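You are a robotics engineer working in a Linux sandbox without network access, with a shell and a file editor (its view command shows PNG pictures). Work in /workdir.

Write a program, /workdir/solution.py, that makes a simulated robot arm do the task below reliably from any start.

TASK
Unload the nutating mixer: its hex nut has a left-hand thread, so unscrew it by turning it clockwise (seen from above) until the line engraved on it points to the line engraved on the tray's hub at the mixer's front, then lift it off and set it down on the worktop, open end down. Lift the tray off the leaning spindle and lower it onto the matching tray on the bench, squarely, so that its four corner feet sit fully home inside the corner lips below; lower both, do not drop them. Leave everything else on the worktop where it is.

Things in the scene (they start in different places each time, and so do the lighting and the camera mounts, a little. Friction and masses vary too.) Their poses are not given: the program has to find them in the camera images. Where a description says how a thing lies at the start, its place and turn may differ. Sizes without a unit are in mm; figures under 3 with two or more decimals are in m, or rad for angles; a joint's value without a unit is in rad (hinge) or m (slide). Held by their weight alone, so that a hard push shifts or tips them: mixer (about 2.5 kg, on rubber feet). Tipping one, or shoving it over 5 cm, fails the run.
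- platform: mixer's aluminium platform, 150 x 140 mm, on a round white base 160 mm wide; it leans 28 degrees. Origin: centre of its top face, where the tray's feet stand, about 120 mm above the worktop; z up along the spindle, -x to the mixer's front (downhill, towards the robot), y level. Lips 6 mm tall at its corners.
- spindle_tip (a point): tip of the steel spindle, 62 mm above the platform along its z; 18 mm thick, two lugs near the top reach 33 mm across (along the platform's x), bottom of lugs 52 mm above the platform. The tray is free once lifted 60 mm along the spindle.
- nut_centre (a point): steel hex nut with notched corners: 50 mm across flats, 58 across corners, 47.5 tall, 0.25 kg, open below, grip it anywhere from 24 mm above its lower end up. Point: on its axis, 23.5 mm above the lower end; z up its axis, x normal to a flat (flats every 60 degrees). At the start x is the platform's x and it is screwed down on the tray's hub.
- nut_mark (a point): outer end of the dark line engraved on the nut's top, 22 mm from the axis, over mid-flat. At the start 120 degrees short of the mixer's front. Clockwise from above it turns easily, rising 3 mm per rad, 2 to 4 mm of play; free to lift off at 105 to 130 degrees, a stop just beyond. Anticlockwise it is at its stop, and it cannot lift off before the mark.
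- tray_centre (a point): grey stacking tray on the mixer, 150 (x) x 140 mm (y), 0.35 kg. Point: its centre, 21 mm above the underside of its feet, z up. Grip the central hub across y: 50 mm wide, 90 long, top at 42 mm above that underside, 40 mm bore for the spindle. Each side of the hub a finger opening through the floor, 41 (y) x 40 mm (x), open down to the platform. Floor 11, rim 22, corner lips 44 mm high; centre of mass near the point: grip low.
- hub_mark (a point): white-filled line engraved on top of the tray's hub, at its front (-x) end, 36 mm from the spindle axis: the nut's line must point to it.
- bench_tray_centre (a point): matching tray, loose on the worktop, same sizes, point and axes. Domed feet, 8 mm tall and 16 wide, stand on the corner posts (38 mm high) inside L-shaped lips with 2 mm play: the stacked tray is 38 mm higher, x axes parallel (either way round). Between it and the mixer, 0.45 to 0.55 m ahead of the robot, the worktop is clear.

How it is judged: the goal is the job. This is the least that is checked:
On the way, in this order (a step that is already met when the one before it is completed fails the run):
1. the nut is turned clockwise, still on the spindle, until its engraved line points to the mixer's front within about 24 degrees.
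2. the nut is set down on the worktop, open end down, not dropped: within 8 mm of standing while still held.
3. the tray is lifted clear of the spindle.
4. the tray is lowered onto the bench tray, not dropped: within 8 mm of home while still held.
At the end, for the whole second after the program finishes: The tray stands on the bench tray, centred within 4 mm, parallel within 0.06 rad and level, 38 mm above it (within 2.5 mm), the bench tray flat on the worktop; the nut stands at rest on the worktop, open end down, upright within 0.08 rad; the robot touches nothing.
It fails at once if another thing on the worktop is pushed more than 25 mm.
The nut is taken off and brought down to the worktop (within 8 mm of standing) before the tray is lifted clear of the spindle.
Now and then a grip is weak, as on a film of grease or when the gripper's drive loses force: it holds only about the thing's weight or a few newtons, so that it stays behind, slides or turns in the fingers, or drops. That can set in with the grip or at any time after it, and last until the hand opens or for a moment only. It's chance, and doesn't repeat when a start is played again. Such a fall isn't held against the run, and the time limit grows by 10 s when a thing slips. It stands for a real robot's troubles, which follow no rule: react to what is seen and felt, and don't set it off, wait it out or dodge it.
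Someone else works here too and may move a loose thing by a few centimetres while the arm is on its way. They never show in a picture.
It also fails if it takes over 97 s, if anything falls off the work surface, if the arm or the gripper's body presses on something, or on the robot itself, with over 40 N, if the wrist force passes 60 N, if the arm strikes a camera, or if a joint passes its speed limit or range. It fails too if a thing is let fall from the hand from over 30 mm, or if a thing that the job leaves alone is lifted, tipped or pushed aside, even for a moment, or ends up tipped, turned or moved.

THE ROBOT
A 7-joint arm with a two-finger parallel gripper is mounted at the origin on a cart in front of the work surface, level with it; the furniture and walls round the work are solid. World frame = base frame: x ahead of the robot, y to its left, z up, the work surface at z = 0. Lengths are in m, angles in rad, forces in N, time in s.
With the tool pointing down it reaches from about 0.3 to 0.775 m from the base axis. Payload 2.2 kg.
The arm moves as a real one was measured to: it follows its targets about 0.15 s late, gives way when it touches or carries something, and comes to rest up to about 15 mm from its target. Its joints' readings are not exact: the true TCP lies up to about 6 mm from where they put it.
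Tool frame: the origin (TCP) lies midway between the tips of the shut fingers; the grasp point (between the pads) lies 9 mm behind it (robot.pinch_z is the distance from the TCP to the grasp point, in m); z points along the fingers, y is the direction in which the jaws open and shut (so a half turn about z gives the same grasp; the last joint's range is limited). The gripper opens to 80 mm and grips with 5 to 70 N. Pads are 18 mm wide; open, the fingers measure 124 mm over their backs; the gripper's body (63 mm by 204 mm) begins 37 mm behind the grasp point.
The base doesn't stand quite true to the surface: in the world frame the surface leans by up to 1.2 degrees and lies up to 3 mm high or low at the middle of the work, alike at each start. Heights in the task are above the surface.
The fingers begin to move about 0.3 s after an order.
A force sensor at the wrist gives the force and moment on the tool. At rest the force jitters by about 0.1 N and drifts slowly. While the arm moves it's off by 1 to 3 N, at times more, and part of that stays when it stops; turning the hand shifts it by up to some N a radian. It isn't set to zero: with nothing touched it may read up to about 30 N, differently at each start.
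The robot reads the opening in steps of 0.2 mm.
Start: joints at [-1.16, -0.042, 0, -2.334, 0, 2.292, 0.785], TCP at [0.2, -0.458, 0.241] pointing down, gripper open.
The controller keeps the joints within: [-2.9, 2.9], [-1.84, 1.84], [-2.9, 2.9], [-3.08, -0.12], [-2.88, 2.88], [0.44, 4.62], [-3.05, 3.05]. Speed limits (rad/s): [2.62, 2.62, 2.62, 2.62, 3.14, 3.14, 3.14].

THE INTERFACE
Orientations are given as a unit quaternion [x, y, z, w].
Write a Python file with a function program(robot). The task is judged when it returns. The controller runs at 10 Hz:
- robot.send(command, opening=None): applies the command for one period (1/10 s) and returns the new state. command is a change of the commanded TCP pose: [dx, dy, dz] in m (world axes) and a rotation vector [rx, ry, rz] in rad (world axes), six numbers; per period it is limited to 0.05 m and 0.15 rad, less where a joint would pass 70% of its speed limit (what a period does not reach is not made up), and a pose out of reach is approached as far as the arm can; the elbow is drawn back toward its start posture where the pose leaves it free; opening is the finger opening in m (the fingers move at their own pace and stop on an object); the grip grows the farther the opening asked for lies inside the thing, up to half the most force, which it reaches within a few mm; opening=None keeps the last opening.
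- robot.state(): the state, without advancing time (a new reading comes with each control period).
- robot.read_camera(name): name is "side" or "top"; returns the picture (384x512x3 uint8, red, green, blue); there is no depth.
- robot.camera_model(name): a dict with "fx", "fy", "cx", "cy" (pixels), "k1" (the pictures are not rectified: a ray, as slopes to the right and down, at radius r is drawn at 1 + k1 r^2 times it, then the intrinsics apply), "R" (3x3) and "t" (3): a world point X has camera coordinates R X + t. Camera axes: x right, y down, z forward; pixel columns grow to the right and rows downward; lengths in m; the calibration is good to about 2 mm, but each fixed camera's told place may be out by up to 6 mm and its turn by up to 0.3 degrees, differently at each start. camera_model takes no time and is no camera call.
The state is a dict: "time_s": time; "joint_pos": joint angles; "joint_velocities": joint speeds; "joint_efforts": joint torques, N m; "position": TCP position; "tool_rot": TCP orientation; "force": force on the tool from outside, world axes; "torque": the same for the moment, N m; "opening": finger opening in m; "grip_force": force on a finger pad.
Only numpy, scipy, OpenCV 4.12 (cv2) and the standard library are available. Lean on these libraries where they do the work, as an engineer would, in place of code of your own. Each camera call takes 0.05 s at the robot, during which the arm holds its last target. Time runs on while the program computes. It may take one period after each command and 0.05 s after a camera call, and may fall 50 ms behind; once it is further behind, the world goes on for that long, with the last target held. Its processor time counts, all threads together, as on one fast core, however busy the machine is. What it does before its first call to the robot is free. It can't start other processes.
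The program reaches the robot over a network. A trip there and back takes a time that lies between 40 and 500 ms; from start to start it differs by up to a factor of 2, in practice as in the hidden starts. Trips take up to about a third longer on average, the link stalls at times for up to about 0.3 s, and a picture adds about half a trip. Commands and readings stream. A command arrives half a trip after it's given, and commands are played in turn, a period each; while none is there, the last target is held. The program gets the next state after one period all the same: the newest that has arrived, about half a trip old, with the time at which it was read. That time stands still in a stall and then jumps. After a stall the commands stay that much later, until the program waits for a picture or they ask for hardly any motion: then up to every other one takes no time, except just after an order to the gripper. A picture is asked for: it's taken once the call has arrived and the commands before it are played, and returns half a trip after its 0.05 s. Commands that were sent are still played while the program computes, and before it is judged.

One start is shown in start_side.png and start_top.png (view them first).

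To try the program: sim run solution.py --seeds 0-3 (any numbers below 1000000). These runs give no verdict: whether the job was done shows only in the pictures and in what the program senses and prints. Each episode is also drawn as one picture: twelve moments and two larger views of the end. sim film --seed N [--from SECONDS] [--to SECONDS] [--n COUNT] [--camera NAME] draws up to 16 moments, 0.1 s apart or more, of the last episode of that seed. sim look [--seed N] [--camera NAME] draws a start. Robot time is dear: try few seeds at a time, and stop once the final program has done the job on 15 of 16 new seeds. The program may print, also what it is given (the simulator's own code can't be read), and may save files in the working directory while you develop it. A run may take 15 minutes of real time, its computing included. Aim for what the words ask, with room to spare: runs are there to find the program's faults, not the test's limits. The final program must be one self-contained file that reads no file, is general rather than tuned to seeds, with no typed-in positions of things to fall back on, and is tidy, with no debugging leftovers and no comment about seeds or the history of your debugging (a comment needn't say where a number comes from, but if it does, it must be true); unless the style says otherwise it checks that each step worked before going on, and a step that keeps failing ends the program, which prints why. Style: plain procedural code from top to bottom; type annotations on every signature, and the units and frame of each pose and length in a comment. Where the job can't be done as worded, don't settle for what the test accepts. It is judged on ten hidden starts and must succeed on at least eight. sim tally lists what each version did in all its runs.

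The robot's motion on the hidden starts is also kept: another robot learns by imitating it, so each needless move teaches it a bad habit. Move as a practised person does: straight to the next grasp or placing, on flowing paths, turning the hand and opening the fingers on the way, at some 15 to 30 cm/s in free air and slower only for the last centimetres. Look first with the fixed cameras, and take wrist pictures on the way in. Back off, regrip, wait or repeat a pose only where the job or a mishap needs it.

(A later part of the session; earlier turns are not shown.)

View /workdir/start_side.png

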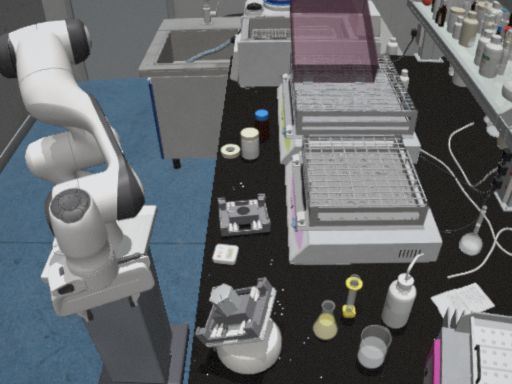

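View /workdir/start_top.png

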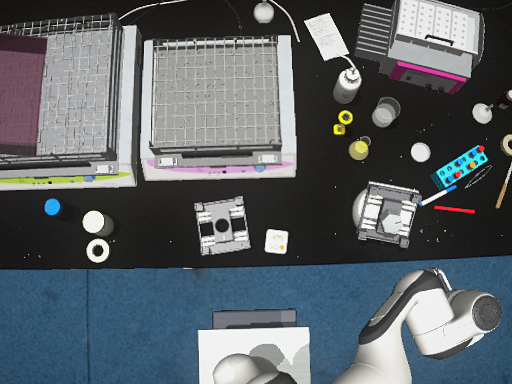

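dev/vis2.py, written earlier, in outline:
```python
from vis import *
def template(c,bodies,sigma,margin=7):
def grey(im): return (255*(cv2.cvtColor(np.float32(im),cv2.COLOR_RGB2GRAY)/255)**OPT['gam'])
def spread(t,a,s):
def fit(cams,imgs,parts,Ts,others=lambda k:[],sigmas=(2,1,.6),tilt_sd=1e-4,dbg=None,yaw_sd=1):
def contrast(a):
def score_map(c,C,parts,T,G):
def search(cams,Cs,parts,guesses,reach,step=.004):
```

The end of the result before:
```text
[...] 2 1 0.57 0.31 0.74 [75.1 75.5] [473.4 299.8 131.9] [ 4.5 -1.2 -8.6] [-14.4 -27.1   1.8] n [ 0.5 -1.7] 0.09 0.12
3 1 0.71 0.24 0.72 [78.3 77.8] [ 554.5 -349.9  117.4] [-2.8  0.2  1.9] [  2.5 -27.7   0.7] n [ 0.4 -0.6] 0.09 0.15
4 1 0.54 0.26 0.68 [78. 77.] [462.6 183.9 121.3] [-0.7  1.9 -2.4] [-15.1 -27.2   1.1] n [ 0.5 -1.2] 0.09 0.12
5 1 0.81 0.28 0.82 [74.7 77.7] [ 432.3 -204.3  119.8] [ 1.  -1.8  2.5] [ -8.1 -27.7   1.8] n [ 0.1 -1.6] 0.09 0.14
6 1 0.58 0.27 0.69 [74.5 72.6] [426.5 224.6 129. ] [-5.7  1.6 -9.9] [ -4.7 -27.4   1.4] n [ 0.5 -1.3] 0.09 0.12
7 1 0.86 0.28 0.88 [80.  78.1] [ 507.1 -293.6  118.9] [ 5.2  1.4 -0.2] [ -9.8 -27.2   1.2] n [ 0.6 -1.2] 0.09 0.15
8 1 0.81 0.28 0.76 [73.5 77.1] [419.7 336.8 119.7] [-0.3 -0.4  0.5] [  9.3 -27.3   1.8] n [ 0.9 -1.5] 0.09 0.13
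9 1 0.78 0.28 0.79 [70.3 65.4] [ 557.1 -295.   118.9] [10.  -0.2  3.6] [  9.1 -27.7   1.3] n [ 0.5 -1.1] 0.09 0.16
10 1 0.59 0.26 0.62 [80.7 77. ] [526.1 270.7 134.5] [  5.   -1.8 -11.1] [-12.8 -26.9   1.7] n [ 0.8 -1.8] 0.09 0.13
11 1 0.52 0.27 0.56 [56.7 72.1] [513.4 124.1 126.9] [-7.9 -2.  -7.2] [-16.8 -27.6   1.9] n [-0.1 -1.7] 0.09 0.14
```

```bash
cd /workdir/dev; cat > t3.py <<'E'
from vis2 import *
import vis2,pickle
from multiprocessing import Pool
def tray_model(P):
    g=P.get;parts=[];w=g('rim');post=g('post');lip=g('lip');bot=g('bot')
    for s in (-1,1):
        parts+=[box((s*20,s*75),(-70,70),(bot,11),GREY),box((s*(75-w),s*75),(-70,70),(bot,22),GREY),box((-75,75),(s*(70-w),s*70),(bot,22),GREY)]
    for sx,sy in itertools.product((-1,1),repeat=2):
        px=(sx*(75-post),sx*75); py=(sy*(70-post),sy*70)
        parts+=[box(px,py,(bot,38),GREY),box((sx*(75-lip),sx*75),py,(38,44),GREY),box(px,(sy*(70-lip),sy*70),(38,44),GREY)]
        for x in (g('t1'),g('t2')):
            parts.append(solid([(sx*x+a,sy*y,g('tz')+b) for y,r in ((g('y0'),g('r0')),(g('y1'),g('r')),(g('y2'),g('r2'))) for a,b in ring(r,8)],TUBE))
    ang=np.radians([0,29.05,60,90,120,150.95,180,209.05,240,270,300,330.95,360]);d=np.c_[np.cos(ang),np.sin(ang)]
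    outer=d/np.abs(d/(45,25)).max(1,keepdims=True)
    for i in range(12): parts.append(solid([(*p,z) for p in (*(g('bore')*d[i:i+2]),*outer[i:i+2]) for z in (bot,42)],GREY))
    return parts
PO=pickle.load(open('poses.pkl','rb'));D={s:pickle.load(open(f's{s}.pkl','rb')) for s in range(12)}
def one(a):
    P,s,k=a;d=D[s];cams=[make_camera(d[n+'_m']) for n in('top','side')];ims=[grey(np.mean(d[n],0)) for n in('top','side')]
    parts=tray_model(P)+(nut_model(42)+platform_model(P) if k else []);db=[]
    Ts,q=fit(cams,ims,parts,PO[s,k],tilt_sd=.03,sigmas=(.6,),dbg=db)
    return sum(np.log1p(((o[:,220:][o[:,:110]>0]-128)/15)**2).mean() for o in db),Ts
if __name__=='__main__':
  P=dict(rim=3.5,post=23,lip=3,bot=8,t1=29,t2=44,tz=16.5,y0=26,r0=1.5,y1=44,r=5.4,y2=66,r2=5.4,bore=20.4,px=77,py=72,pt=5)
  with Pool(4) as pool:
    def cost(P,k):
        o=pool.map(one,[(P,s,k) for s in range(12)]);return np.mean([a for a,b in o]),[b for a,b in o]
    for step in (1,1,.5,.5,.25):
      for key in P:
        k=int(key in('px','py','pt'));best=cost(P,k)[0];st=step*(3 if key in('y1',) else 1)
        for sg in (1,-1):
            while True:
                Q=dict(P);Q[key]+=sg*st
                if Q[key]<=0.2 or Q['bot']>10: break
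                c=cost(Q,k)[0]
                if c<best-1e-4: best,P=c,Q
                else: break
      print({a:round(b,2) for a,b in P.items()},flush=True)
      for k in (0,1):
        c,Ts=cost(P,k);n=np.degrees([(T[0][:3,:3]@ry(k*LEAN))[:2,2] for T in Ts]);print(c,n.mean(0),n.std(0))
E
export OMP_NUM_THREADS=1 OPENBLAS_NUM_THREADS=1; time python3 t3.py
```

```text
{'rim': 4.5, 'post': 22, 'lip': 4, 'bot': 8, 't1': 30, 't2': 44, 'tz': 21.5, 'y0': 25, 'r0': 1.5, 'y1': 38, 'r': 5.4, 'y2': 66, 'r2': 6.4, 'bore': 20.4, 'px': 76, 'py': 69, 'pt': 6}
1.4441732 [ 0.1295644  -1.29490604] [0.34282726 0.37159789]
1.7590395 [ 0.36252251 -1.24566327] [0.29201048 0.3482705 ]
{'rim': 4.5, 'post': 22, 'lip': 4, 'bot': 9, 't1': 30, 't2': 44, 'tz': 18.5, 'y0': 23, 'r0': 1.5, 'y1': 35, 'r': 5.4, 'y2': 66, 'r2': 7.4, 'bore': 20.4, 'px': 76, 'py': 69, 'pt': 6}
1.4139081 [ 0.14772739 -1.47896989] [0.32314654 0.35675761]
1.7298031 [ 0.35596662 -1.3595935 ] [0.28919148 0.34199073]
{'rim': 4.5, 'post': 22, 'lip': 4.5, 'bot': 9, 't1': 30, 't2': 44, 'tz': 17.5, 'y0': 23, 'r0': 2.0, 'y1': 33.5, 'r': 6.4, 'y2': 66, 'r2': 8.4, 'bore': 19.9, 'px': 76, 'py': 68.5, 'pt': 6}
1.3838835 [ 0.11972173 -1.51146587] [0.30857442 0.35318049]
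1.7332145 [ 0.33239719 -1.37052348] [0.29590138 0.33445953]
{'rim': 4.5, 'post': 22, 'lip': 4.5, 'bot': 9, 't1': 30, 't2': 44, 'tz': 16.0, 'y0': 22.0, 'r0': 2.0, 'y1': 35.0, 'r': 7.4, 'y2': 66, 'r2': 8.4, 'bore': 19.9, 'px': 76, 'py': 68.5, 'pt': 6}
1.3740902 [ 0.11649086 -1.55943547] [0.31251142 0.35036074]
1.7327143 [ 0.32283087 -1.40255442] [0.30010246 0.33709124]
{'rim': 4.75, 'post': 22.25, 'lip': 4.5, 'bot': 8.75, 't1': 29.75, 't2': 44, 'tz': 16.0, 'y0': 21.75, 'r0': 2.0, 'y1': 35.0, 'r': 7.4, 'y2': 66, 'r2': 8.4, 'bore': 19.9, 'px': 76.25, 'py': 68.5, 'pt': 6}
1.3709577 [ 0.11497733 -1.59926341] [0.30641406 0.35612244]
1.7395362 [ 0.33158668 -1.43297148] [0.29452986 0.33579504]

real	1m1.037s
user	3m26.918s
sys	0m3.467s
```

```bash
cd /workdir/dev; cat > p1_vision.py <<'E'
"""Unload the nutating mixer: unscrew its nut, set it down, and stack its tray on the bench tray.

Conventions: a pose is a 4x4 matrix, in the world (base) frame unless said otherwise. Lengths are
in m, angles in rad, forces in N, times in s; only the shape models are written in mm. A tray's own
frame has its origin under its centre, level with the underside of its feet; the nut's is at the
centre of its open end.

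Things are found by ray-casting their shapes and fitting the rendering to both fixed cameras.
"""
import itertools
from typing import Any, Callable, Iterable, Optional, Sequence

import cv2
import numpy as np
from scipy.spatial import ConvexHull
from scipy.spatial.transform import Rotation

Array = np.ndarray
Record = dict[str, Any]
Shape = list[Record]            # convex solids, in the thing's own frame
Body = tuple[Shape, Array]      # a shape and its pose

cv2.setNumThreads(1)


# ---------------------------------------------------------------- poses

def make_pose(rotation: Array, position: Sequence[float]) -> Array:
    """Pose from a 3x3 rotation and a position (m), both in the same frame."""
    pose = np.eye(4)
    pose[:3, :3], pose[:3, 3] = rotation, position
    return pose


def shift(x: float = 0.0, y: float = 0.0, z: float = 0.0) -> Array:
    """Pure translation (m): along world axes on the left of a pose, along its own on the right."""
    return make_pose(np.eye(3), (x, y, z))


def spin(axis: str, angle: float) -> Array:
    """Pure rotation (rad) about the x, y or z axis."""
    return make_pose(Rotation.from_euler(axis, angle).as_matrix(), (0, 0, 0))


def difference(goal: Array, start: Array) -> Array:
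    """Twist from one pose to another: translation (m) and rotation vector (rad), world axes."""
    turn = Rotation.from_matrix(goal[:3, :3] @ start[:3, :3].T).as_rotvec()
    return np.r_[goal[:3, 3] - start[:3, 3], turn]


def moved(pose: Array, twist: Array) -> Array:
    """The pose after a twist (m, rad, world axes) about its own origin."""
    return make_pose(Rotation.from_rotvec(twist[3:]).as_matrix() @ pose[:3, :3],
                     pose[:3, 3] + twist[:3])


def heading(pose: Array) -> float:
    """Direction (rad) of the pose's x axis seen from above, anticlockwise from world x."""
    return float(np.arctan2(pose[1, 0], pose[0, 0]))


def angle_between(a: Array, b: Array) -> float:
    """Angle (rad) between two unit vectors."""
    return float(np.arccos(np.clip(a @ b, -1, 1)))


def norm(vector: Array) -> float:
    return float(np.linalg.norm(vector))


# ---------------------------------------------------------------- shapes (mm, own frames)

PLASTIC, TUBE, ALUMINIUM, STEEL, DARK = range(5)
ALBEDO = np.array([0.5, 0.9, 0.8, 0.65, 0.1])


def solid(corners_mm: Iterable[Sequence[float]], material: int) -> Record:
    """Convex hull of the corners; its points and planes are stored in m."""
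    points = np.array(list(corners_mm), float) / 1000
    planes = np.unique(ConvexHull(points).equations.round(6), axis=0)
    return {"points": points, "planes": planes.astype(np.float32), "material": material}


def box(x: Sequence[float], y: Sequence[float], z: Sequence[float], material: int) -> Record:
    """Box between two bounds (mm) on each axis."""
    return solid(itertools.product(x, y, z), material)


def ring(radius: float, count: int) -> Array:
    """Corners of a regular polygon with a flat facing +x, in the unit of the radius."""
    angles = (np.arange(count) + 0.5) * 2 * np.pi / count
    return radius * np.c_[np.cos(angles), np.sin(angles)]


def prism(outline: Iterable[Sequence[float]], z: Sequence[float], material: int) -> Record:
    """Convex outline (mm) drawn out between two heights (mm)."""
    return solid([(x, y, height) for x, y in outline for height in z], material)


def tray_shape() -> Shape:
    """Floor, rim, corner posts and lips, the eight white tubes, and the hub round its bore."""
    shape = []
    for s in (-1, 1):
        shape += [box((s * 20, s * 75), (-70, 70), (8, 11), PLASTIC),
                  box((s * 71, s * 75), (-70, 70), (8, 22), PLASTIC),
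                  box((-75, 75), (s * 66, s * 70), (8, 22), PLASTIC)]
    for sx, sy in itertools.product((-1, 1), repeat=2):
        post_x, post_y = (sx * 52.5, sx * 75), (sy * 47.5, sy * 70)
        shape += [box(post_x, post_y, (8, 38), PLASTIC),
                  box((sx * 71.5, sx * 75), post_y, (38, 44), PLASTIC),
                  box(post_x, (sy * 66.5, sy * 70), (38, 44), PLASTIC)]
        shape += [solid([(sx * x + a, sy * y, 17.5 + b)
                         for y, radius in ((25, 1.7), (39, 5.8), (66, 6.4))
                         for a, b in ring(radius, 8)], TUBE) for x in (30, 44)]
    angles = np.radians(np.arange(0, 361, 30))
    spokes = np.c_[np.cos(angles), np.sin(angles)]
    outer = spokes / np.abs(spokes / (45, 25)).max(axis=1, keepdims=True)
    return shape + [prism([*(20.4 * spokes[i:i + 2]), *outer[i:i + 2]], (8, 42), PLASTIC)
                    for i in range(12)]


def placed(shape: Shape, pose: Array) -> Shape:
    """The shape as a part of another thing, at a pose (m) in that thing's frame."""
    return [{"points": part["points"] @ pose[:3, :3].T + pose[:3, 3], "material": part["material"],
             "planes": (part["planes"] @ np.linalg.inv(pose)).astype(np.float32)} for part in shape]


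LEAN = np.radians(28)           # rad, spindle from the worktop's normal
PLATFORM_HEIGHT = 0.120         # m, platform's centre above the worktop
HUB_TOP = 0.042                 # m, tray frame
STACK_HEIGHT = 0.038            # m, stacked tray above the bench tray

TRAY = tray_shape()
NUT = [prism(ring(28.9, 6), (0, 47.5), STEEL), prism(ring(19, 12), (-0.3, 0), DARK)]
PLATFORM = [box((-76, 76), (-70, 70), (-6, 0), ALUMINIUM)]
LOADED_MIXER = TRAY + PLATFORM + placed(NUT[:1], shift(z=HUB_TOP))
MIXER_BASE = [prism(ring(80, 12), (0, 80), ALUMINIUM)]

# Generous hulls of the arm's last links, to mask what they hide: hand (TCP frame), links 7 to 5.
HAND = [box((-26, 26), (-104, 104), (-80, -44), DARK), box((-33, 33), (-102, 102), (-125, -80), DARK),
        prism(ring(50, 10), (-280, -110), DARK)]
LINK_HULLS = {5: [solid([(x + dx, y, z) for x, y in ring(56, 10) for dx in (0, 88) for z in (-55, 55)]
                        + [(88 + x, 88, z) for x, z in ring(50, 10)], DARK)],
              4: [solid([(x, y, z) for x, z in ring(60, 10) for y in (0, 130)]
                        + [(x, y, -260) for x, y in ring(65, 10)], DARK),
                  prism(ring(68, 10), (-440, -240), DARK)]}


# ---------------------------------------------------------------- rendering

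def make_camera(model: Record) -> Record:
    """The camera model with its centre "eye" (m, world) added."""
    rotation, t = np.asarray(model["R"]), np.asarray(model["t"])
    return {**model, "R": rotation, "t": t, "eye": -rotation.T @ t}


def project(camera: Record, points: Array) -> Array:
    """Pixels (column, row) of points (m, world)."""
    local = points @ camera["R"].T + camera["t"]
    slope = local[..., :2] / local[..., 2:]
    slope = slope * (1 + camera["k1"] * (slope * slope).sum(-1, keepdims=True))
    return slope * (camera["fx"], camera["fy"]) + (camera["cx"], camera["cy"])


def pixel_rays(camera: Record, columns: Array, rows: Array) -> Array:
    """Ray directions (world axes, unit depth) through a grid of pixels."""
    x, y = np.meshgrid(np.float32((columns - camera["cx"]) / camera["fx"]),
                       np.float32((rows - camera["cy"]) / camera["fy"]))
    bend, scale = np.float32(camera["k1"]) * (x * x + y * y), np.ones_like(x)
    for _ in range(5):
        scale = 1 / (1 + bend * scale * scale)
    return np.dstack([x * scale, y * scale, np.ones_like(x)]) @ np.float32(camera["R"])


def corner_pixels(camera: Record, body: Body) -> Array:
    shape, pose = body
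    points = np.vstack([part["points"] for part in shape])
    return project(camera, points @ pose[:3, :3].T + pose[:3, 3])


def render(camera: Record, bodies: list[Body], margin: int, fine: int) -> Record:
    """Ray-cast the bodies in a window round the first one, with fine x fine rays to a pixel.

    "face" indexes, for each ray, the rows of "faces": normal (own frame), material, body number.
    Row 0 is the background. "depth" is in m, "low" and "high" are the window's corner pixels.
    """
    outline = corner_pixels(camera, bodies[0])
    low = np.clip(np.floor(outline.min(0)) - margin, 0, (504, 376)).astype(int)
    high = np.clip(np.ceil(outline.max(0)) + margin, low + 8, (512, 384)).astype(int)
    size = (high - low) * fine
    rays = pixel_rays(camera, *[(np.arange(n) + 0.5) / fine - 0.5 + a for n, a in zip(size, low)])
    depth = np.full(size[::-1], np.inf, np.float32)
    face = np.zeros(size[::-1], np.int32)
    faces = [(0, 0, 0, -1, -1)]
    for number, (shape, pose) in enumerate(bodies):
        eye = np.float32(pose[:3, :3].T @ (camera["eye"] - pose[:3, 3]))
        local_rays = np.ascontiguousarray((rays @ np.float32(pose[:3, :3])).transpose(2, 0, 1))
        pixels = (corner_pixels(camera, (shape, pose)) - low + 0.5) * fine
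        starts = np.cumsum([0] + [len(part["points"]) for part in shape[:-1]])
        lows = np.clip(np.minimum.reduceat(pixels, starts) - 2, 0, size).astype(int)
        highs = np.clip(np.maximum.reduceat(pixels, starts) + 3, 0, size).astype(int)
        for part, (x0, y0), (x1, y1) in zip(shape, lows, highs):
            if x1 <= x0 or y1 <= y0:
                continue
            normals = part["planes"][:, :3]
            offsets = normals @ eye + part["planes"][:, 3]
            front = offsets > 0
            nearness = -(normals / offsets[:, None]) @ local_rays[:, y0:y1, x0:x1].reshape(3, -1)
            enter, leave = nearness[front].min(0), nearness[~front].max(0).clip(1e-3)
            patch = depth[y0:y1, x0:x1]
            hit = (enter > leave) & (enter > 1 / patch.ravel())
            mask = hit.reshape(patch.shape)
            patch[mask] = 1 / enter[hit]
            face[y0:y1, x0:x1][mask] = len(faces) + nearness[front][:, hit].argmin(0)
            faces += [(*normal, part["material"], number) for normal in normals[front].tolist()]
    return {"face": face, "faces": np.array(faces, np.float32), "depth": depth, "rays": rays,
            "low": low, "high": high}


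def blur(image: Array, sigma: float) -> Array:
    return cv2.GaussianBlur(image, (0, 0), sigma).reshape(image.shape)


def halve(image: Array) -> Array:
    small = cv2.resize(image, None, fx=0.5, fy=0.5, interpolation=cv2.INTER_AREA)
    return small.reshape(small.shape[:2] + image.shape[2:])


def local_contrast(image: Array) -> Array:
    """Fine detail scaled to an even strength, so that light and shade hardly matter."""
    detail = blur(image, 0.9) - blur(image, 3.5)
    return detail / np.sqrt(blur(detail * detail, 4) + 25)


def make_view(camera: Record, picture: Array) -> Record:
    """A picture prepared for matching; the square root evens out the effect of shadows."""
    grey = np.sqrt(255 * cv2.cvtColor(np.float32(picture), cv2.COLOR_RGB2GRAY))
    return {**camera, "grey": grey, "contrast": local_contrast(grey)}


# ---------------------------------------------------------------- finding things

def match_scores(view: Record, body: Body, hiders: list[Body], positions: Array) -> tuple[Array, float]:
    """Correlation of the body's look with the picture at each position (m, world), and its weight."""
    pose = body[1]
    drawn = render(view, [body], 3, 1)
    faces = drawn["faces"]
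    shade = ALBEDO[faces[:, 3].astype(int)] * (0.5 + 0.5 * (faces[:, :3] @ pose[2, :3]).clip(0))
    grey = np.float32(255 * np.sqrt(np.where(faces[:, 3] < 0, 0.1, shade)))[drawn["face"]]
    shown = np.float32(drawn["face"] > 0)
    if hiders:
        with_hiders = render(view, [body] + hiders, 3, 1)
        shown = np.float32(with_hiders["faces"][with_hiders["face"], 4] == 0)
    template = local_contrast(grey) * blur(shown, 1)
    corners = project(view, positions) - project(view, pose[:3, 3]) + drawn["low"]
    origin = np.floor(corners.min(0))
    size = (np.ceil(corners.max(0)) - origin + drawn["high"] - drawn["low"] + 1).astype(int)
    area = cv2.warpAffine(view["contrast"], np.float32(np.c_[np.eye(2), -origin]), size)
    column, row = np.round(corners - origin).astype(int).T
    return cv2.matchTemplate(area, template, cv2.TM_CCORR)[row, column], float((template ** 2).sum())


def search(views: list[Record], shape: Shape, guesses: list[Array], reach: Sequence[float],
           hiders: list[Body], step: float = 0.004) -> tuple[float, Array]:
    """Best score (about 1 for a full match) and pose within reach (m, world axes) of any guess."""
    axes = [np.arange(-int(r / step), int(r / step) + 1) * step for r in reach]
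    offsets = np.stack(np.meshgrid(*axes), -1).reshape(-1, 3)
    found = []
    for guess in guesses:
        positions = guess[:3, 3] + offsets
        sums, weights = zip(*[match_scores(v, (shape, guess), hiders, positions) for v in views])
        scores = sum(sums) / (sum(weights) + 10)
        found.append((float(scores.max()), make_pose(guess[:3, :3], positions[scores.argmax()])))
    return max(found, key=lambda pair: pair[0])


def make_patch(view: Record, body: Body, hiders: list[Body], sigma: float) -> Record:
    """Linear model of the pixels on and round a body, blurred by sigma pixels.

    "shades": how much of each pixel each material and facing covers (their greys are unknown).
    "flow": pixel motion per rad of turn (world axes) and per m along "across" the line of sight.
    """
    drawn = render(view, [body] + hiders, 7, 2)
    faces, (low, high) = drawn["faces"], (drawn["low"], drawn["high"])
    facing = np.c_[faces[:, :3].clip(0), (-faces[:, :3]).clip(0)] ** 2
    columns = np.float32(np.column_stack([faces[:, 3] < 0] + [
        facing * ((faces[:, 3:4] == m) & (faces[:, 4:] == 0)) for m in range(len(ALBEDO))]))
    cover = halve(columns[:, columns.any(0)][drawn["face"]])
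    owner = faces[drawn["face"], 4]

    own_depth = np.where(owner == 0, drawn["depth"], np.float32(9))
    near, wide = [cv2.erode(own_depth, np.ones((n, n), np.uint8))[::2, ::2]
                  for n in (5, 7 + 2 * int(4 * sigma))]
    depth = np.where(near < 9, near, wide)
    used = (depth < 9) & (blur(halve(np.float32(owner > 0)), sigma + 0.6) < 0.05)

    grey = view["grey"][low[1]:high[1], low[0]:high[0]]
    outside = np.float32(blur(cover[..., 0].copy(), sigma + 0.7) > 0.98)
    backdrop = (blur(outside * grey, 2) + 1e-3 * np.percentile(grey, 10)) / (blur(outside, 2) + 1e-3)
    shades = blur(cover, np.hypot(sigma, 0.4))[used].astype(float)

    origin = body[1][:3, 3]
    points = view["eye"] + drawn["rays"][::2, ::2][used] * depth[used, None]
    across = np.linalg.svd((origin - view["eye"])[None])[2][1:]
    motions = [np.cross(axis, points - origin) for axis in np.eye(3)] + list(across)
    pixels = project(view, points)
    smooth = blur(view["grey"], sigma)
    return {"used": used, "pixels": np.argwhere(used)[:, ::-1] + low, "across": across,
            "shades": np.c_[shades, shades[:, 0] * backdrop[used] / 100],
            "flow": np.stack([project(view, points + 1e-4 * m) - pixels for m in motions], -1) / 1e-4,
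            "image": np.dstack([smooth, cv2.Sobel(smooth, -1, 1, 0, ksize=1, scale=0.5),
                                cv2.Sobel(smooth, -1, 0, 1, ksize=1, scale=0.5)]),
            "weights": np.ones(used.sum()), "sigma": sigma, "quality": 0.0,
            "information": np.zeros((5, 5))}


def spread(patch: Record, values: Array, sigma: float) -> Array:
    """Values at the patch's pixels, blurred over their neighbours."""
    image = np.zeros(patch["used"].shape + values.shape[1:], np.float32)
    image[patch["used"]] = values
    return blur(image, sigma)[patch["used"]]


def patch_gradient(patch: Record, change: Array) -> Array:
    """Gradient of the robust misfit after a change (3 turns, 2 shifts); updates the patch's weights."""
    if len(patch["pixels"]) < 60:
        return np.zeros(5)
    where = np.float32(patch["pixels"] + patch["flow"] @ change)[None]
    seen = cv2.remap(patch["image"], where, None, cv2.INTER_LINEAR, borderMode=cv2.BORDER_REPLICATE)[0]
    terms = np.c_[seen[:, 0], np.einsum("nk,nkj->nj", seen[:, 1:], patch["flow"])]
    shades, weights = patch["shades"], patch["weights"][:, None]
    normal = (shades * weights).T @ shades + 0.01 * np.eye(shades.shape[1])
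    terms -= shades @ np.linalg.solve(normal, (shades * weights).T @ terms)
    grey_error = terms[:, 0]

    terms = np.c_[terms, seen[:, 0]]
    local = spread(patch, np.c_[terms * weights, weights], 4 * max(patch["sigma"], 1))
    terms -= local[:, :-1] / local[:, -1:]
    error, jacobian, detail = terms[:, 0], terms[:, 1:6], terms[:, 6]
    noise = 1.48 * np.median(np.abs(error)) + 1
    misfit = np.maximum(error ** 2, spread(patch, error ** 2, 1.5))
    patch["weights"] = 1 / (1 + misfit / (2 * noise) ** 2) / (1 + (grey_error / 40) ** 2)
    weighted = jacobian * (patch["weights"] / (20 * noise ** 2))[:, None]   # 20 pixels err alike
    patch["information"] = weighted.T @ jacobian
    patch["quality"] = float(1 - np.median(np.abs(error)) / (np.median(np.abs(detail)) + 1e-6))
    return weighted.T @ error


def fit(views: list[Record], shape: Shape, poses: list[Array], hiders: list[Body], tilt_doubt: float,
        sigmas: Sequence[float] = (1.5, 0.8, 0.6)) -> Record:
    """Refine a thing's pose by Gauss-Newton steps, from one starting pose for each view.

    The views share the rotation, whose tilt is trusted to tilt_doubt (rad); each has a position of
    its own, as their calibrations disagree. Returns "poses", each position's "information"
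    (3x3, 1/m^2, world axes) and each view's "quality" (1 is a perfect match).
    """
    first, count = poses[0], 3 + 2 * len(views)
    slots = [np.r_[0:3, 3 + 2 * k, 4 + 2 * k] for k in range(len(views))]
    prior = np.diag(np.r_[tilt_doubt, tilt_doubt, 0.3, np.full(count - 3, 0.03)] ** -2.0)
    for sigma in sigmas:
        patches = [make_patch(v, (shape, p), hiders, sigma) for v, p in zip(views, poses)]
        so_far = np.r_[difference(poses[0], first)[3:], np.zeros(count - 3)]
        change = np.zeros(count)
        for _ in range(5):
            hessian, gradient = prior.copy(), prior @ (so_far + change)
            for patch, slot in zip(patches, slots):
                gradient[slot] += patch_gradient(patch, change[slot])
                hessian[np.ix_(slot, slot)] += patch["information"]
            change -= np.linalg.solve(hessian, gradient)
        poses = [moved(pose, np.r_[change[slot[3:]] @ patch["across"], change[:3]])
                 for pose, patch, slot in zip(poses, patches, slots)]
    covariance = np.linalg.inv(hessian)
    blocks = [covariance[np.ix_(slot[3:], slot[3:])] + 0.0004 ** 2 * np.eye(2) for slot in slots]
    return {"poses": poses, "quality": [patch["quality"] for patch in patches],
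            "information": [patch["across"].T @ np.linalg.inv(block) @ patch["across"]
                            for patch, block in zip(patches, blocks)]}


def triangulate(found: Record, camera_doubt: float, guess: Array, doubt: Sequence[float]) -> Array:
    """One pose from a fit's lines of sight, each camera placed to camera_doubt (m), and from a
    guessed position (m, world) that is trusted to doubt (m) along each world axis."""
    total = np.diag(np.asarray(doubt, float) ** -2)
    pull = total @ guess
    for pose, information in zip(found["poses"], found["information"]):
        weight = information @ np.linalg.inv(np.eye(3) + camera_doubt ** 2 * information)
        total, pull = total + weight, pull + weight @ pose[:3, 3]
    return make_pose(found["poses"][0][:3, :3], np.linalg.solve(total, pull))

E
cat > p2_arm.py <<'E'

# ---------------------------------------------------------------- the arm

PERIOD = 0.1                    # s
# Modified Denavit-Hartenberg rows: a (m), d (m), twist (quarter turns).
LINKS = ((0, 0.333, 0), (0, 0, -1), (0, 0.316, 1), (0.0825, 0, 1), (-0.0825, 0.384, -1), (0, 0, 1),
         (0.088, 0, 1))
TCP_IN_LAST_LINK = shift(z=0.2192) @ spin("z", -np.pi / 4)
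HAND_DOWN = np.diag([1.0, -1.0, -1.0, 1.0])     # TCP axes: fingers along -z, jaws along y
JOINT_STEP = 0.06 * np.array([2.62, 2.62, 2.62, 2.62, 3.14, 3.14, 3.14])    # rad per period
POSTURE_PULL = np.array([0, 0.05, 0.05, 0.05, 0.05, 0.05, 0])               # per period
# How far each joint stays behind its target: from friction (rad), speed (s) and load (rad per N m).
FRICTION = np.array([0.004, 0.006, 0.003, 0.006, 0.008, 0.007, 0.012])
EXTRA_LAG = np.array([0.0, 0.04, 0.0, 0.04, 0.0, 0.04, 0.0])
GIVE = np.array([0.003, 0.002, 0.003, 0.003, 0.005, 0.005, 0.01])


def kinematics(joints: Array) -> tuple[Array, Array, list[Array]]:
    """TCP pose, its 6x7 Jacobian (world axes) and the links' poses, from joint angles (rad)."""
    pose, links = np.eye(4), []
    for (a, d, twist), c, s in zip(LINKS, np.cos(joints), np.sin(joints)):
        flat = 1 - abs(twist)
        pose = pose @ np.array([[c, -s, 0, a], [s * flat, c * flat, -twist, -twist * d],
                                [s * twist, c * twist, flat, flat * d], [0, 0, 0, 1]])
        links.append(pose)
    tcp, frames = pose @ TCP_IN_LAST_LINK, np.array(links)
    axes = frames[:, :3, 2]
    return tcp, np.c_[np.cross(axes, tcp[:3, 3] - frames[:, :3, 3]), axes].T, links


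def predict_joints(joints: Array, goal: Array, posture: Array) -> tuple[Array, Array]:
    """The joints (rad) the controller will pick for a goal one period on, and the Jacobian."""
    for pull in (POSTURE_PULL, 0.0):
        tcp, jacobian, _ = kinematics(joints)
        u, s, vt = np.linalg.svd(jacobian)
        joints = (joints + vt[:6].T @ (s / (s * s + 1e-4) * (u.T @ difference(goal, tcp)))
                  + vt[6] * (vt[6] @ (pull * (posture - joints))))
    return joints, jacobian


def make_arm(robot: Any) -> Record:
    state = robot.state()
    joints = np.array(state["joint_pos"])
    tcp = kinematics(joints)[0]
    return {"robot": robot, "state": state,
            "cameras": {name: make_camera(robot.camera_model(name)) for name in ("top", "side")},
            "goals": [tcp] * 8,                     # recent TCP poses wanted, newest last
            "sent": tcp,                            # TCP pose commanded, allowances included
            "joints": joints, "posture": joints,    # rad: predicted now, and at the start
            "drag": np.zeros(7),                    # -1..1: which way each joint last moved
            "trim": np.zeros(6),                    # m, rad, world axes: learnt allowance
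            "load": 0.0,                            # N, weight in the hand
            "forces": [np.array(state["force"])]}   # N, world axes, one for each period


def tcp_pose(arm: Record) -> Array:
    """Measured TCP pose."""
    state = arm["state"]
    return make_pose(Rotation.from_quat(state["tool_rot"]).as_matrix(), state["position"])


def force(arm: Record, count: int = 2) -> Array:
    """Wrist force (N, world axes, not zeroed), averaged over the last periods."""
    return np.mean(arm["forces"][-count:], axis=0)


def path_error(arm: Record) -> Array:
    """Twist (m, rad) from the measured TCP to the nearest point of the path it should have reached."""
    tcp = tcp_pose(arm)
    errors = np.array([difference(goal, tcp) for goal in arm["goals"][-7:-2]])
    between = np.linspace(errors[:-1], errors[1:], 12).reshape(-1, 6)
    return between[np.linalg.norm(between * (1, 1, 1, 0.1, 0.1, 0.1), axis=1).argmin()]


def step(arm: Record, goal: Array, opening: Optional[float] = None, free: bool = True) -> None:
    """Steer the TCP to a goal pose for a period (more if a joint would hurry), allowing for
    friction, lag and load. While the hand is free of contact the remaining error is trimmed away."""
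    last = arm["goals"][-1]
    joints, jacobian = predict_joints(arm["joints"], goal, arm["posture"])
    change, twist = joints - arm["joints"], difference(goal, last)
    if (np.abs(change) > JOINT_STEP).any() and norm(twist) > 0.002:
        step(arm, moved(last, twist / 2), opening, free)
        step(arm, goal, opening, free)
        return
    if free and norm(twist[:3]) < 0.012 and norm(twist[3:]) < 0.04:
        arm["trim"] = np.clip(arm["trim"] + 0.14 * path_error(arm), -TRIM_LIMIT, TRIM_LIMIT)
    arm["drag"] = np.clip(arm["drag"] + change / 0.002, -1, 1)
    behind = FRICTION * arm["drag"] + EXTRA_LAG * change / PERIOD + GIVE * jacobian[2] * arm["load"]
    target = moved(goal, jacobian @ behind + arm["trim"])
    command = difference(target, arm["sent"])
    command /= max(1, norm(command[:3]) / 0.049, norm(command[3:]) / 0.148)
    arm["state"] = arm["robot"].send(command, opening)
    arm["sent"], arm["joints"] = moved(arm["sent"], command), joints
    arm["goals"] = arm["goals"][1:] + [goal]
    arm["forces"].append(np.array(arm["state"]["force"]))


TRIM_LIMIT = np.array([0.015, 0.015, 0.015, 0.05, 0.05, 0.05])      # m, rad


def ease(fraction: float) -> float:
    fraction = min(max(fraction, 0.0), 1.0)
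    return fraction * fraction * (3 - 2 * fraction)


def plan(start: Array, legs: list[tuple[Array, float]]) -> list[Array]:
    """TCP poses, one to a period, along legs of (end pose, mean speed in m/s). Each leg sets in
    while the one before dies away, which rounds the corners."""
    twists, spans, last, end, previous = [], [], start, 0.0, 0.0
    for pose, speed in legs:
        twist = difference(pose, last)
        duration = max(norm(twist[:3]) / speed, norm(twist[3:]) / 0.9, 0.4)
        begin = end - 0.5 * min(duration, previous)
        twists.append(twist)
        spans.append((begin, duration))
        last, end, previous = pose, begin + duration, duration
    poses = []
    for time in np.linspace(0, end, int(np.ceil(end / PERIOD)) + 1)[1:]:
        pose = start
        for twist, (begin, duration) in zip(twists, spans):
            pose = moved(pose, twist * ease((time - begin) / duration))
        poses.append(pose)
    return poses


def move(arm: Record, legs: list[tuple[Array, float]], opening: Optional[float] = None,
         stop: Callable[[], bool] = lambda: False, free: bool = True) -> bool:
    """Follow the legs; False if the stop condition cut the move short."""
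    for pose in plan(arm["goals"][-1], legs):
        step(arm, pose, opening, free)
        if stop():
            return False
    return True


def hold(arm: Record, periods: int, opening: Optional[float] = None, free: bool = False) -> None:
    for _ in range(periods):
        step(arm, arm["goals"][-1], opening, free)


def look(arm: Record) -> list[Record]:
    """Views from the top and the side camera."""
    robot = arm["robot"]
    pictures = [robot.read_camera(name) for name in arm["cameras"]]
    arm["state"] = robot.state()
    return [make_view(c, p) for c, p in zip(arm["cameras"].values(), pictures)]


def arm_bodies(arm: Record) -> list[Body]:
    """Hulls of the forearm, hand and fingers where they are now."""
    tcp, _, links = kinematics(np.array(arm["state"]["joint_pos"]))
    half = 500 * arm["state"]["opening"]        # mm
    fingers = [solid([(x, s * (half + y), z) for x in (-12, 12)
                      for y, z in ((0, 2), (13, 2), (0, -46), (27, -46))], DARK) for s in (-1, 1)]
    return [(HAND + fingers, tcp)] + [(hull, links[i]) for i, hull in LINK_HULLS.items()]

E
cat > p3_v1.py <<'E'
FAST,SLOW=0.22,0.06
def grip(arm):
    for i in range(15):
        hold(arm,1,0.04)
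        if arm['state']['grip_force']>20: break
def touch(arm,direction,speed,depth,limit):
    base=force(arm,3);start=arm['goals'][-1]
    for i in range(int(depth/speed/PERIOD)):
        step(arm,moved(start,np.r_[direction*speed*PERIOD*(i+1),0,0,0]),free=False)
        if (base-force(arm,1))@direction>limit: return True
def program(robot):
    arm=make_arm(robot);views=look(arm)
    F={}
    for name,shape,tilt,z in (('b',TRAY,0,0),('m',LOADED_MIXER,LEAN,.12)):
        s,T=search(views[:1],shape,[shift(.5,y,z)@spin('z',a)@spin('y',-tilt) for a in np.radians(np.arange(-30,31,10)) for y in (-.3,0,.3)],(.16,.16,0),[])
        s,T2=search(views[1:],shape,[T],(.016,0,.02),[],.002)
        F[name]=fit(views,shape,[T,T2],[],.03)
    n=(F['b']['poses'][0][:3,2]+(F['m']['poses'][0]@spin('y',LEAN))[:3,2])/2
    sl=n[:2]*min(1,.021/norm(n[:2]));top=moved(shift(.5),np.r_[0,0,0,-sl[1],sl[0],0])
    def on(x,y,yaw): return make_pose((top@spin('z',yaw))[:3,:3],(x,y,-sl@(x-.5,y)))
    P={}
    for name,z in (('b',0),('m',.12)):
        T=F[name]['poses'][0];g=shift(z=z)@on(T[0,3],T[1,3],0)
        T=triangulate(F[name],.004,g[:3,3],(1,1,.003))
        P[name]=make_pose(on(0,0,heading(T))[:3,:3],T[:3,3])
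    M=P['m']@spin('y',-LEAN);B=P['b'];note(M=M,B=B,F=F)
    G=lambda h,a:M@shift(z=h)@spin('z',a-np.pi/2)@HAND_DOWN
    def legs(a): return [(G(.16,a),FAST),(G(.105,a),.12),(G(.067,a),SLOW)]
    q=arm['joints']
    for p in plan(arm['goals'][-1],legs(np.pi)): q=predict_joints(q,p,arm['posture'])[0]
    a=np.pi+np.pi/3*(np.ceil((q[6]-.45)/(np.pi/3)) if q[6]>.45 else -1 if q[6]<-2.5 else 0)
    note(tag='approach');move(arm,legs(a),.08);note(tag='grip');hold(arm,1,.04);views=look(arm);grip(arm)
    note(tag='turn');N=22;c=(np.linalg.inv(M)@tcp_pose(arm))[:3,3].copy();h0=c[2];A=[];b=[]
    for i in range(1,N+3):
        L=np.linalg.inv(M)@tcp_pose(arm);c[:2]+=.6*(L[:2,3]-c[:2]);A.append(L[:2,1]);b.append(L[:2,1]@L[:2,3])
        u=np.radians(120)*ease(i/N);arm['load']=2.45*ease(i/N)
        step(arm,M@shift(c[0],c[1],h0+.003*u)@spin('z',a-u-np.pi/2)@HAND_DOWN,free=False)
    ax=np.linalg.lstsq(np.array(A),np.array(b),rcond=None)[0];print('axis',ax*1e3,'h0',h0,np.degrees(a))
    M=M@shift(*ax);g=arm['goals'][-1];inhand=np.linalg.inv(M@shift(z=.042+.0063))@g
    side=np.sign(B[1,3]-M[1,3]);y=M[1,3]+side*min(.23,abs(B[1,3]-M[1,3])-.16)
    jaw=a-np.radians(120)+heading(M)
    if abs(y-M[1,3])<.22: jaw=np.radians(30 if jaw<np.pi/2 else 150)
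    D=on(.495,y,jaw-np.pi/2)@shift(z=.025)@HAND_DOWN
    up=g@shift(z=-.06);over=D.copy();over[2,3]=up[2,3]-.02
    note(tag='carry');move(arm,[(g@shift(z=-.015),.03),(up,.1),(over,FAST),(shift(z=.012)@D,.16)])
    note(tag='touch');print(touch(arm,-top[:3,2],.03,.03,4),(tcp_pose(arm)-D)[:3,3]*1e3)
    arm['load']=0;t=tcp_pose(arm);note(tag='release');step(arm,shift(z=t[2,3]-arm['goals'][-1][2,3])@arm['goals'][-1],.07,False);views=look(arm);hold(arm,2)
    g=arm['goals'][-1];over=g.copy();over[2,3]=.25
    note(tag='totray');move(arm,[(over,FAST),(G(.13,np.pi/2),FAST),(G(.06,np.pi/2),.12),(G(.023,np.pi/2),SLOW)],.07)
    note(tag='grip');hold(arm,1,.04);views=look(arm);grip(arm)
    g=tcp_pose(arm);print('tray grip',(np.linalg.inv(M)@g)[:3,3]*1e3);held=np.linalg.inv(g)@M
    arm['load']=3.4;g=make_pose(arm['goals'][-1][:3,:3],g[:3,3])
    home=B@shift(z=.038)@np.linalg.inv(held);up=g@shift(z=-.10);over=home.copy();over[2,3]=up[2,3]-.02
    note(tag='lift');move(arm,[(g@shift(z=-.016),.02),(up,.1),(over,FAST),(shift(z=.04)@home,.16)])
    note(tag='hover');hold(arm,3,free=True);views=look(arm);note(held=held)
    T=tcp_pose(arm)@held;hid=arm_bodies(arm)
    st=[search([v],TRAY,[T],(.014,.014,0),hid,.002)[1] for v in views]
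    f=fit(views,TRAY,st,hid,.03);print(f['quality'])
    off=[pb[:3,3]-B[:3,3] for pb in F['b']['poses']]
    f['poses']=[shift(*-o)@p for o,p in zip(off,f['poses'])]
    T2=triangulate(f,.0005,T[:3,3],(.006,.006,.006));print('corr',difference(T2,T)*1e3)
    held=np.linalg.inv(tcp_pose(arm))@T2;home=B@shift(z=.038)@np.linalg.inv(held)
    note(tag='lower');move(arm,[(shift(z=.014)@home,.04)]);hold(arm,1,free=True)
    note(tag='touch');print(touch(arm,-top[:3,2],.02,.03,7),difference(tcp_pose(arm),home)*1e3);hold(arm,3);print(difference(tcp_pose(arm),home)*1e3)
    views=look(arm)
    arm['load']=0;t=tcp_pose(arm);note(tag='release');step(arm,shift(z=t[2,3]-arm['goals'][-1][2,3])@arm['goals'][-1],.07,False);hold(arm,5)
    note(tag='leave');move(arm,[(shift(z=.12)@arm['goals'][-1],.15)]);hold(arm,2);look(arm)
    g=arm['goals'][-1];move(arm,[(shift(y=-side*.2,z=.1)@g,.15)]);hold(arm,2);look(arm)
E
cat > wrap.py <<'E'

import pickle as _pk, traceback as _tb, sys as _sys
_LOG={'log':[],'pics':[],'notes':[],'tag':''}
def note(**k):
    if 'tag' in k: _LOG['tag']=k['tag']
    _LOG['notes'].append((len(_LOG['log']),k))
class _Spy:
    def __init__(s,r): s.r=r;s.pinch_z=r.pinch_z
    def state(s): return s.r.state()
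    def camera_model(s,n):
        m=s.r.camera_model(n);_LOG[n]=m;return m
    def read_camera(s,n):
        p=s.r.read_camera(n);_LOG['pics'].append((len(_LOG['log']),n,p,s.r.state()));return p
    def send(s,c,o=None):
        f=_sys._getframe(1);L=f.f_locals;names=[]
        while f and f.f_code.co_name not in('program',): 
            if f.f_code.co_name not in('step','hold','move'): names.append(f.f_code.co_name)
            f=f.f_back
        st=s.r.send(c,o);_LOG['log'].append(dict(tag=_LOG['tag'] or (names[0] if names else ''),cmd=np.array(c),o=o,s=st,goal=L['goal'],trim=L['arm']['trim'].copy(),load=L['arm']['load'],free=L['free'],q=L['joints']));return st
_program=program
def program(robot):
    np.set_printoptions(precision=1,suppress=True,linewidth=200)
    try: _program(_Spy(robot))
    except Exception: _tb.print_exc(file=_sys.stdout)
    key=int(abs(_LOG['top']['t'][0]*1e9));print('KEY',key)
    _pk.dump(_LOG,open(f'/workdir/dev/r_{key}.pkl','wb'))
E
cat > run.sh <<'E'
#!/bin/bash
# usage: run.sh source seeds
cd /workdir; cat $1 dev/wrap.py > dev/logged.py; sim run dev/logged.py --seeds $2 > dev/last.log; 
python3 - <<'P'
import re,os
t=open('/workdir/dev/last.log').read()
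os.makedirs('/workdir/dev/runs',exist_ok=True)
for blk in re.split(r'(?m)^(?=seed \d+:)',t):
    m=re.match(r'seed (\d+):',blk);k=re.search(r'KEY (\d+)',blk)
    if m and k: os.rename(f'/workdir/dev/r_{k[1]}.pkl',f'/workdir/dev/runs/{m[1]}.pkl')
print(re.sub(r'(?m)^ *(KEY.*|printed:)\n','',t).replace('(forces smoothed over 0.04 s; joint_speed as a share of its limit)',''))
P
E
chmod +x run.sh; cat p1_vision.py p2_arm.py p3_v1.py > v1.py; ./run.sh dev/v1.py 0-3
```

```text
seed 0: ran (90.57 s, 0.7 s of it while the program computed)
  peaks : {'wrist_N': 25.39, 'joint_speed': 0.76}
    axis [-535.2 -565. ] h0 0.1049170467461678 239.99999999999997
    True [237.9 462.4 190.4]
    tray grip [237.3 535.5 113.7]
    [-0.288464122185752, -0.16034937082139078]
    corr [ -8.2  15.8  -8.2   4.1 -21.3 -29.3]
    None [  -51.4  -306.7    98.2   262.5  -172.9 -1964.7]
    [  -25.3  -370.3   106.6   278.1  -230.9 -2097.9]
seed 1: ran (27.94 s, 0.66 s of it while the program computed)
  peaks : {'wrist_N': 12.56, 'joint_speed': 0.52}
    axis [ 2.9 -6.6] h0 0.06677051847571859 180.0
    True [ 1.8 -0.1 -2. ]
    tray grip [ 3.2 -2.7 22.1]
    [0.021037548217612168, 0.5210660449451922]
    corr [ 1.8 -3.3  6.7  4.   8.4 11.1]
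    True [  2.6  -0.9   5.1  -0.8 -10.7 -22.2]
    [  2.9  -0.5   4.9  -0.9 -12.  -21.9]
seed 2: stopped at 36.88 s: the force at the wrist passed 60 N (36.88 s, 0.48 s of it while the program computed)
  peaks : {'wrist_N': 62.3, 'joint_speed': 0.76}
    axis [-249.2 -874.7] h0 0.08453857436803992 239.99999999999997
    None [172.3 138.2  95.9]
    tray grip [149.  179.5  54.1]
seed 3: ran (28.76 s, 0.81 s of it while the program computed)
  peaks : {'wrist_N': 12.07, 'joint_speed': 0.49}; upsets: ['bench_tray was moved 25 mm at 18.1 s']
    axis [ 1.4 -2.7] h0 0.06711790556982997 180.0
    True [ 4.3 -3.4 -0. ]
    tray grip [ 4.   1.3 22. ]
    [0.9173077017068197, 0.3301268678096264]
    corr [-3.1 -3.4 -1.6  5.2 -9.1  8.2]
    None [ -0.1  -0.2  -2.6  -5.9  -5.5 -20.4]
    [  0.9   0.4  -3.5  -3.2 -10.9 -19.7]
seed 0 drawn, picture: /workdir/pics/film_19_0.png
seed 1 drawn, picture: /workdir/pics/film_19_1.png
seed 2 drawn, picture: /workdir/pics/film_19_2.png
seed 3 drawn, picture: /workdir/pics/film_19_3.png
4 run
```

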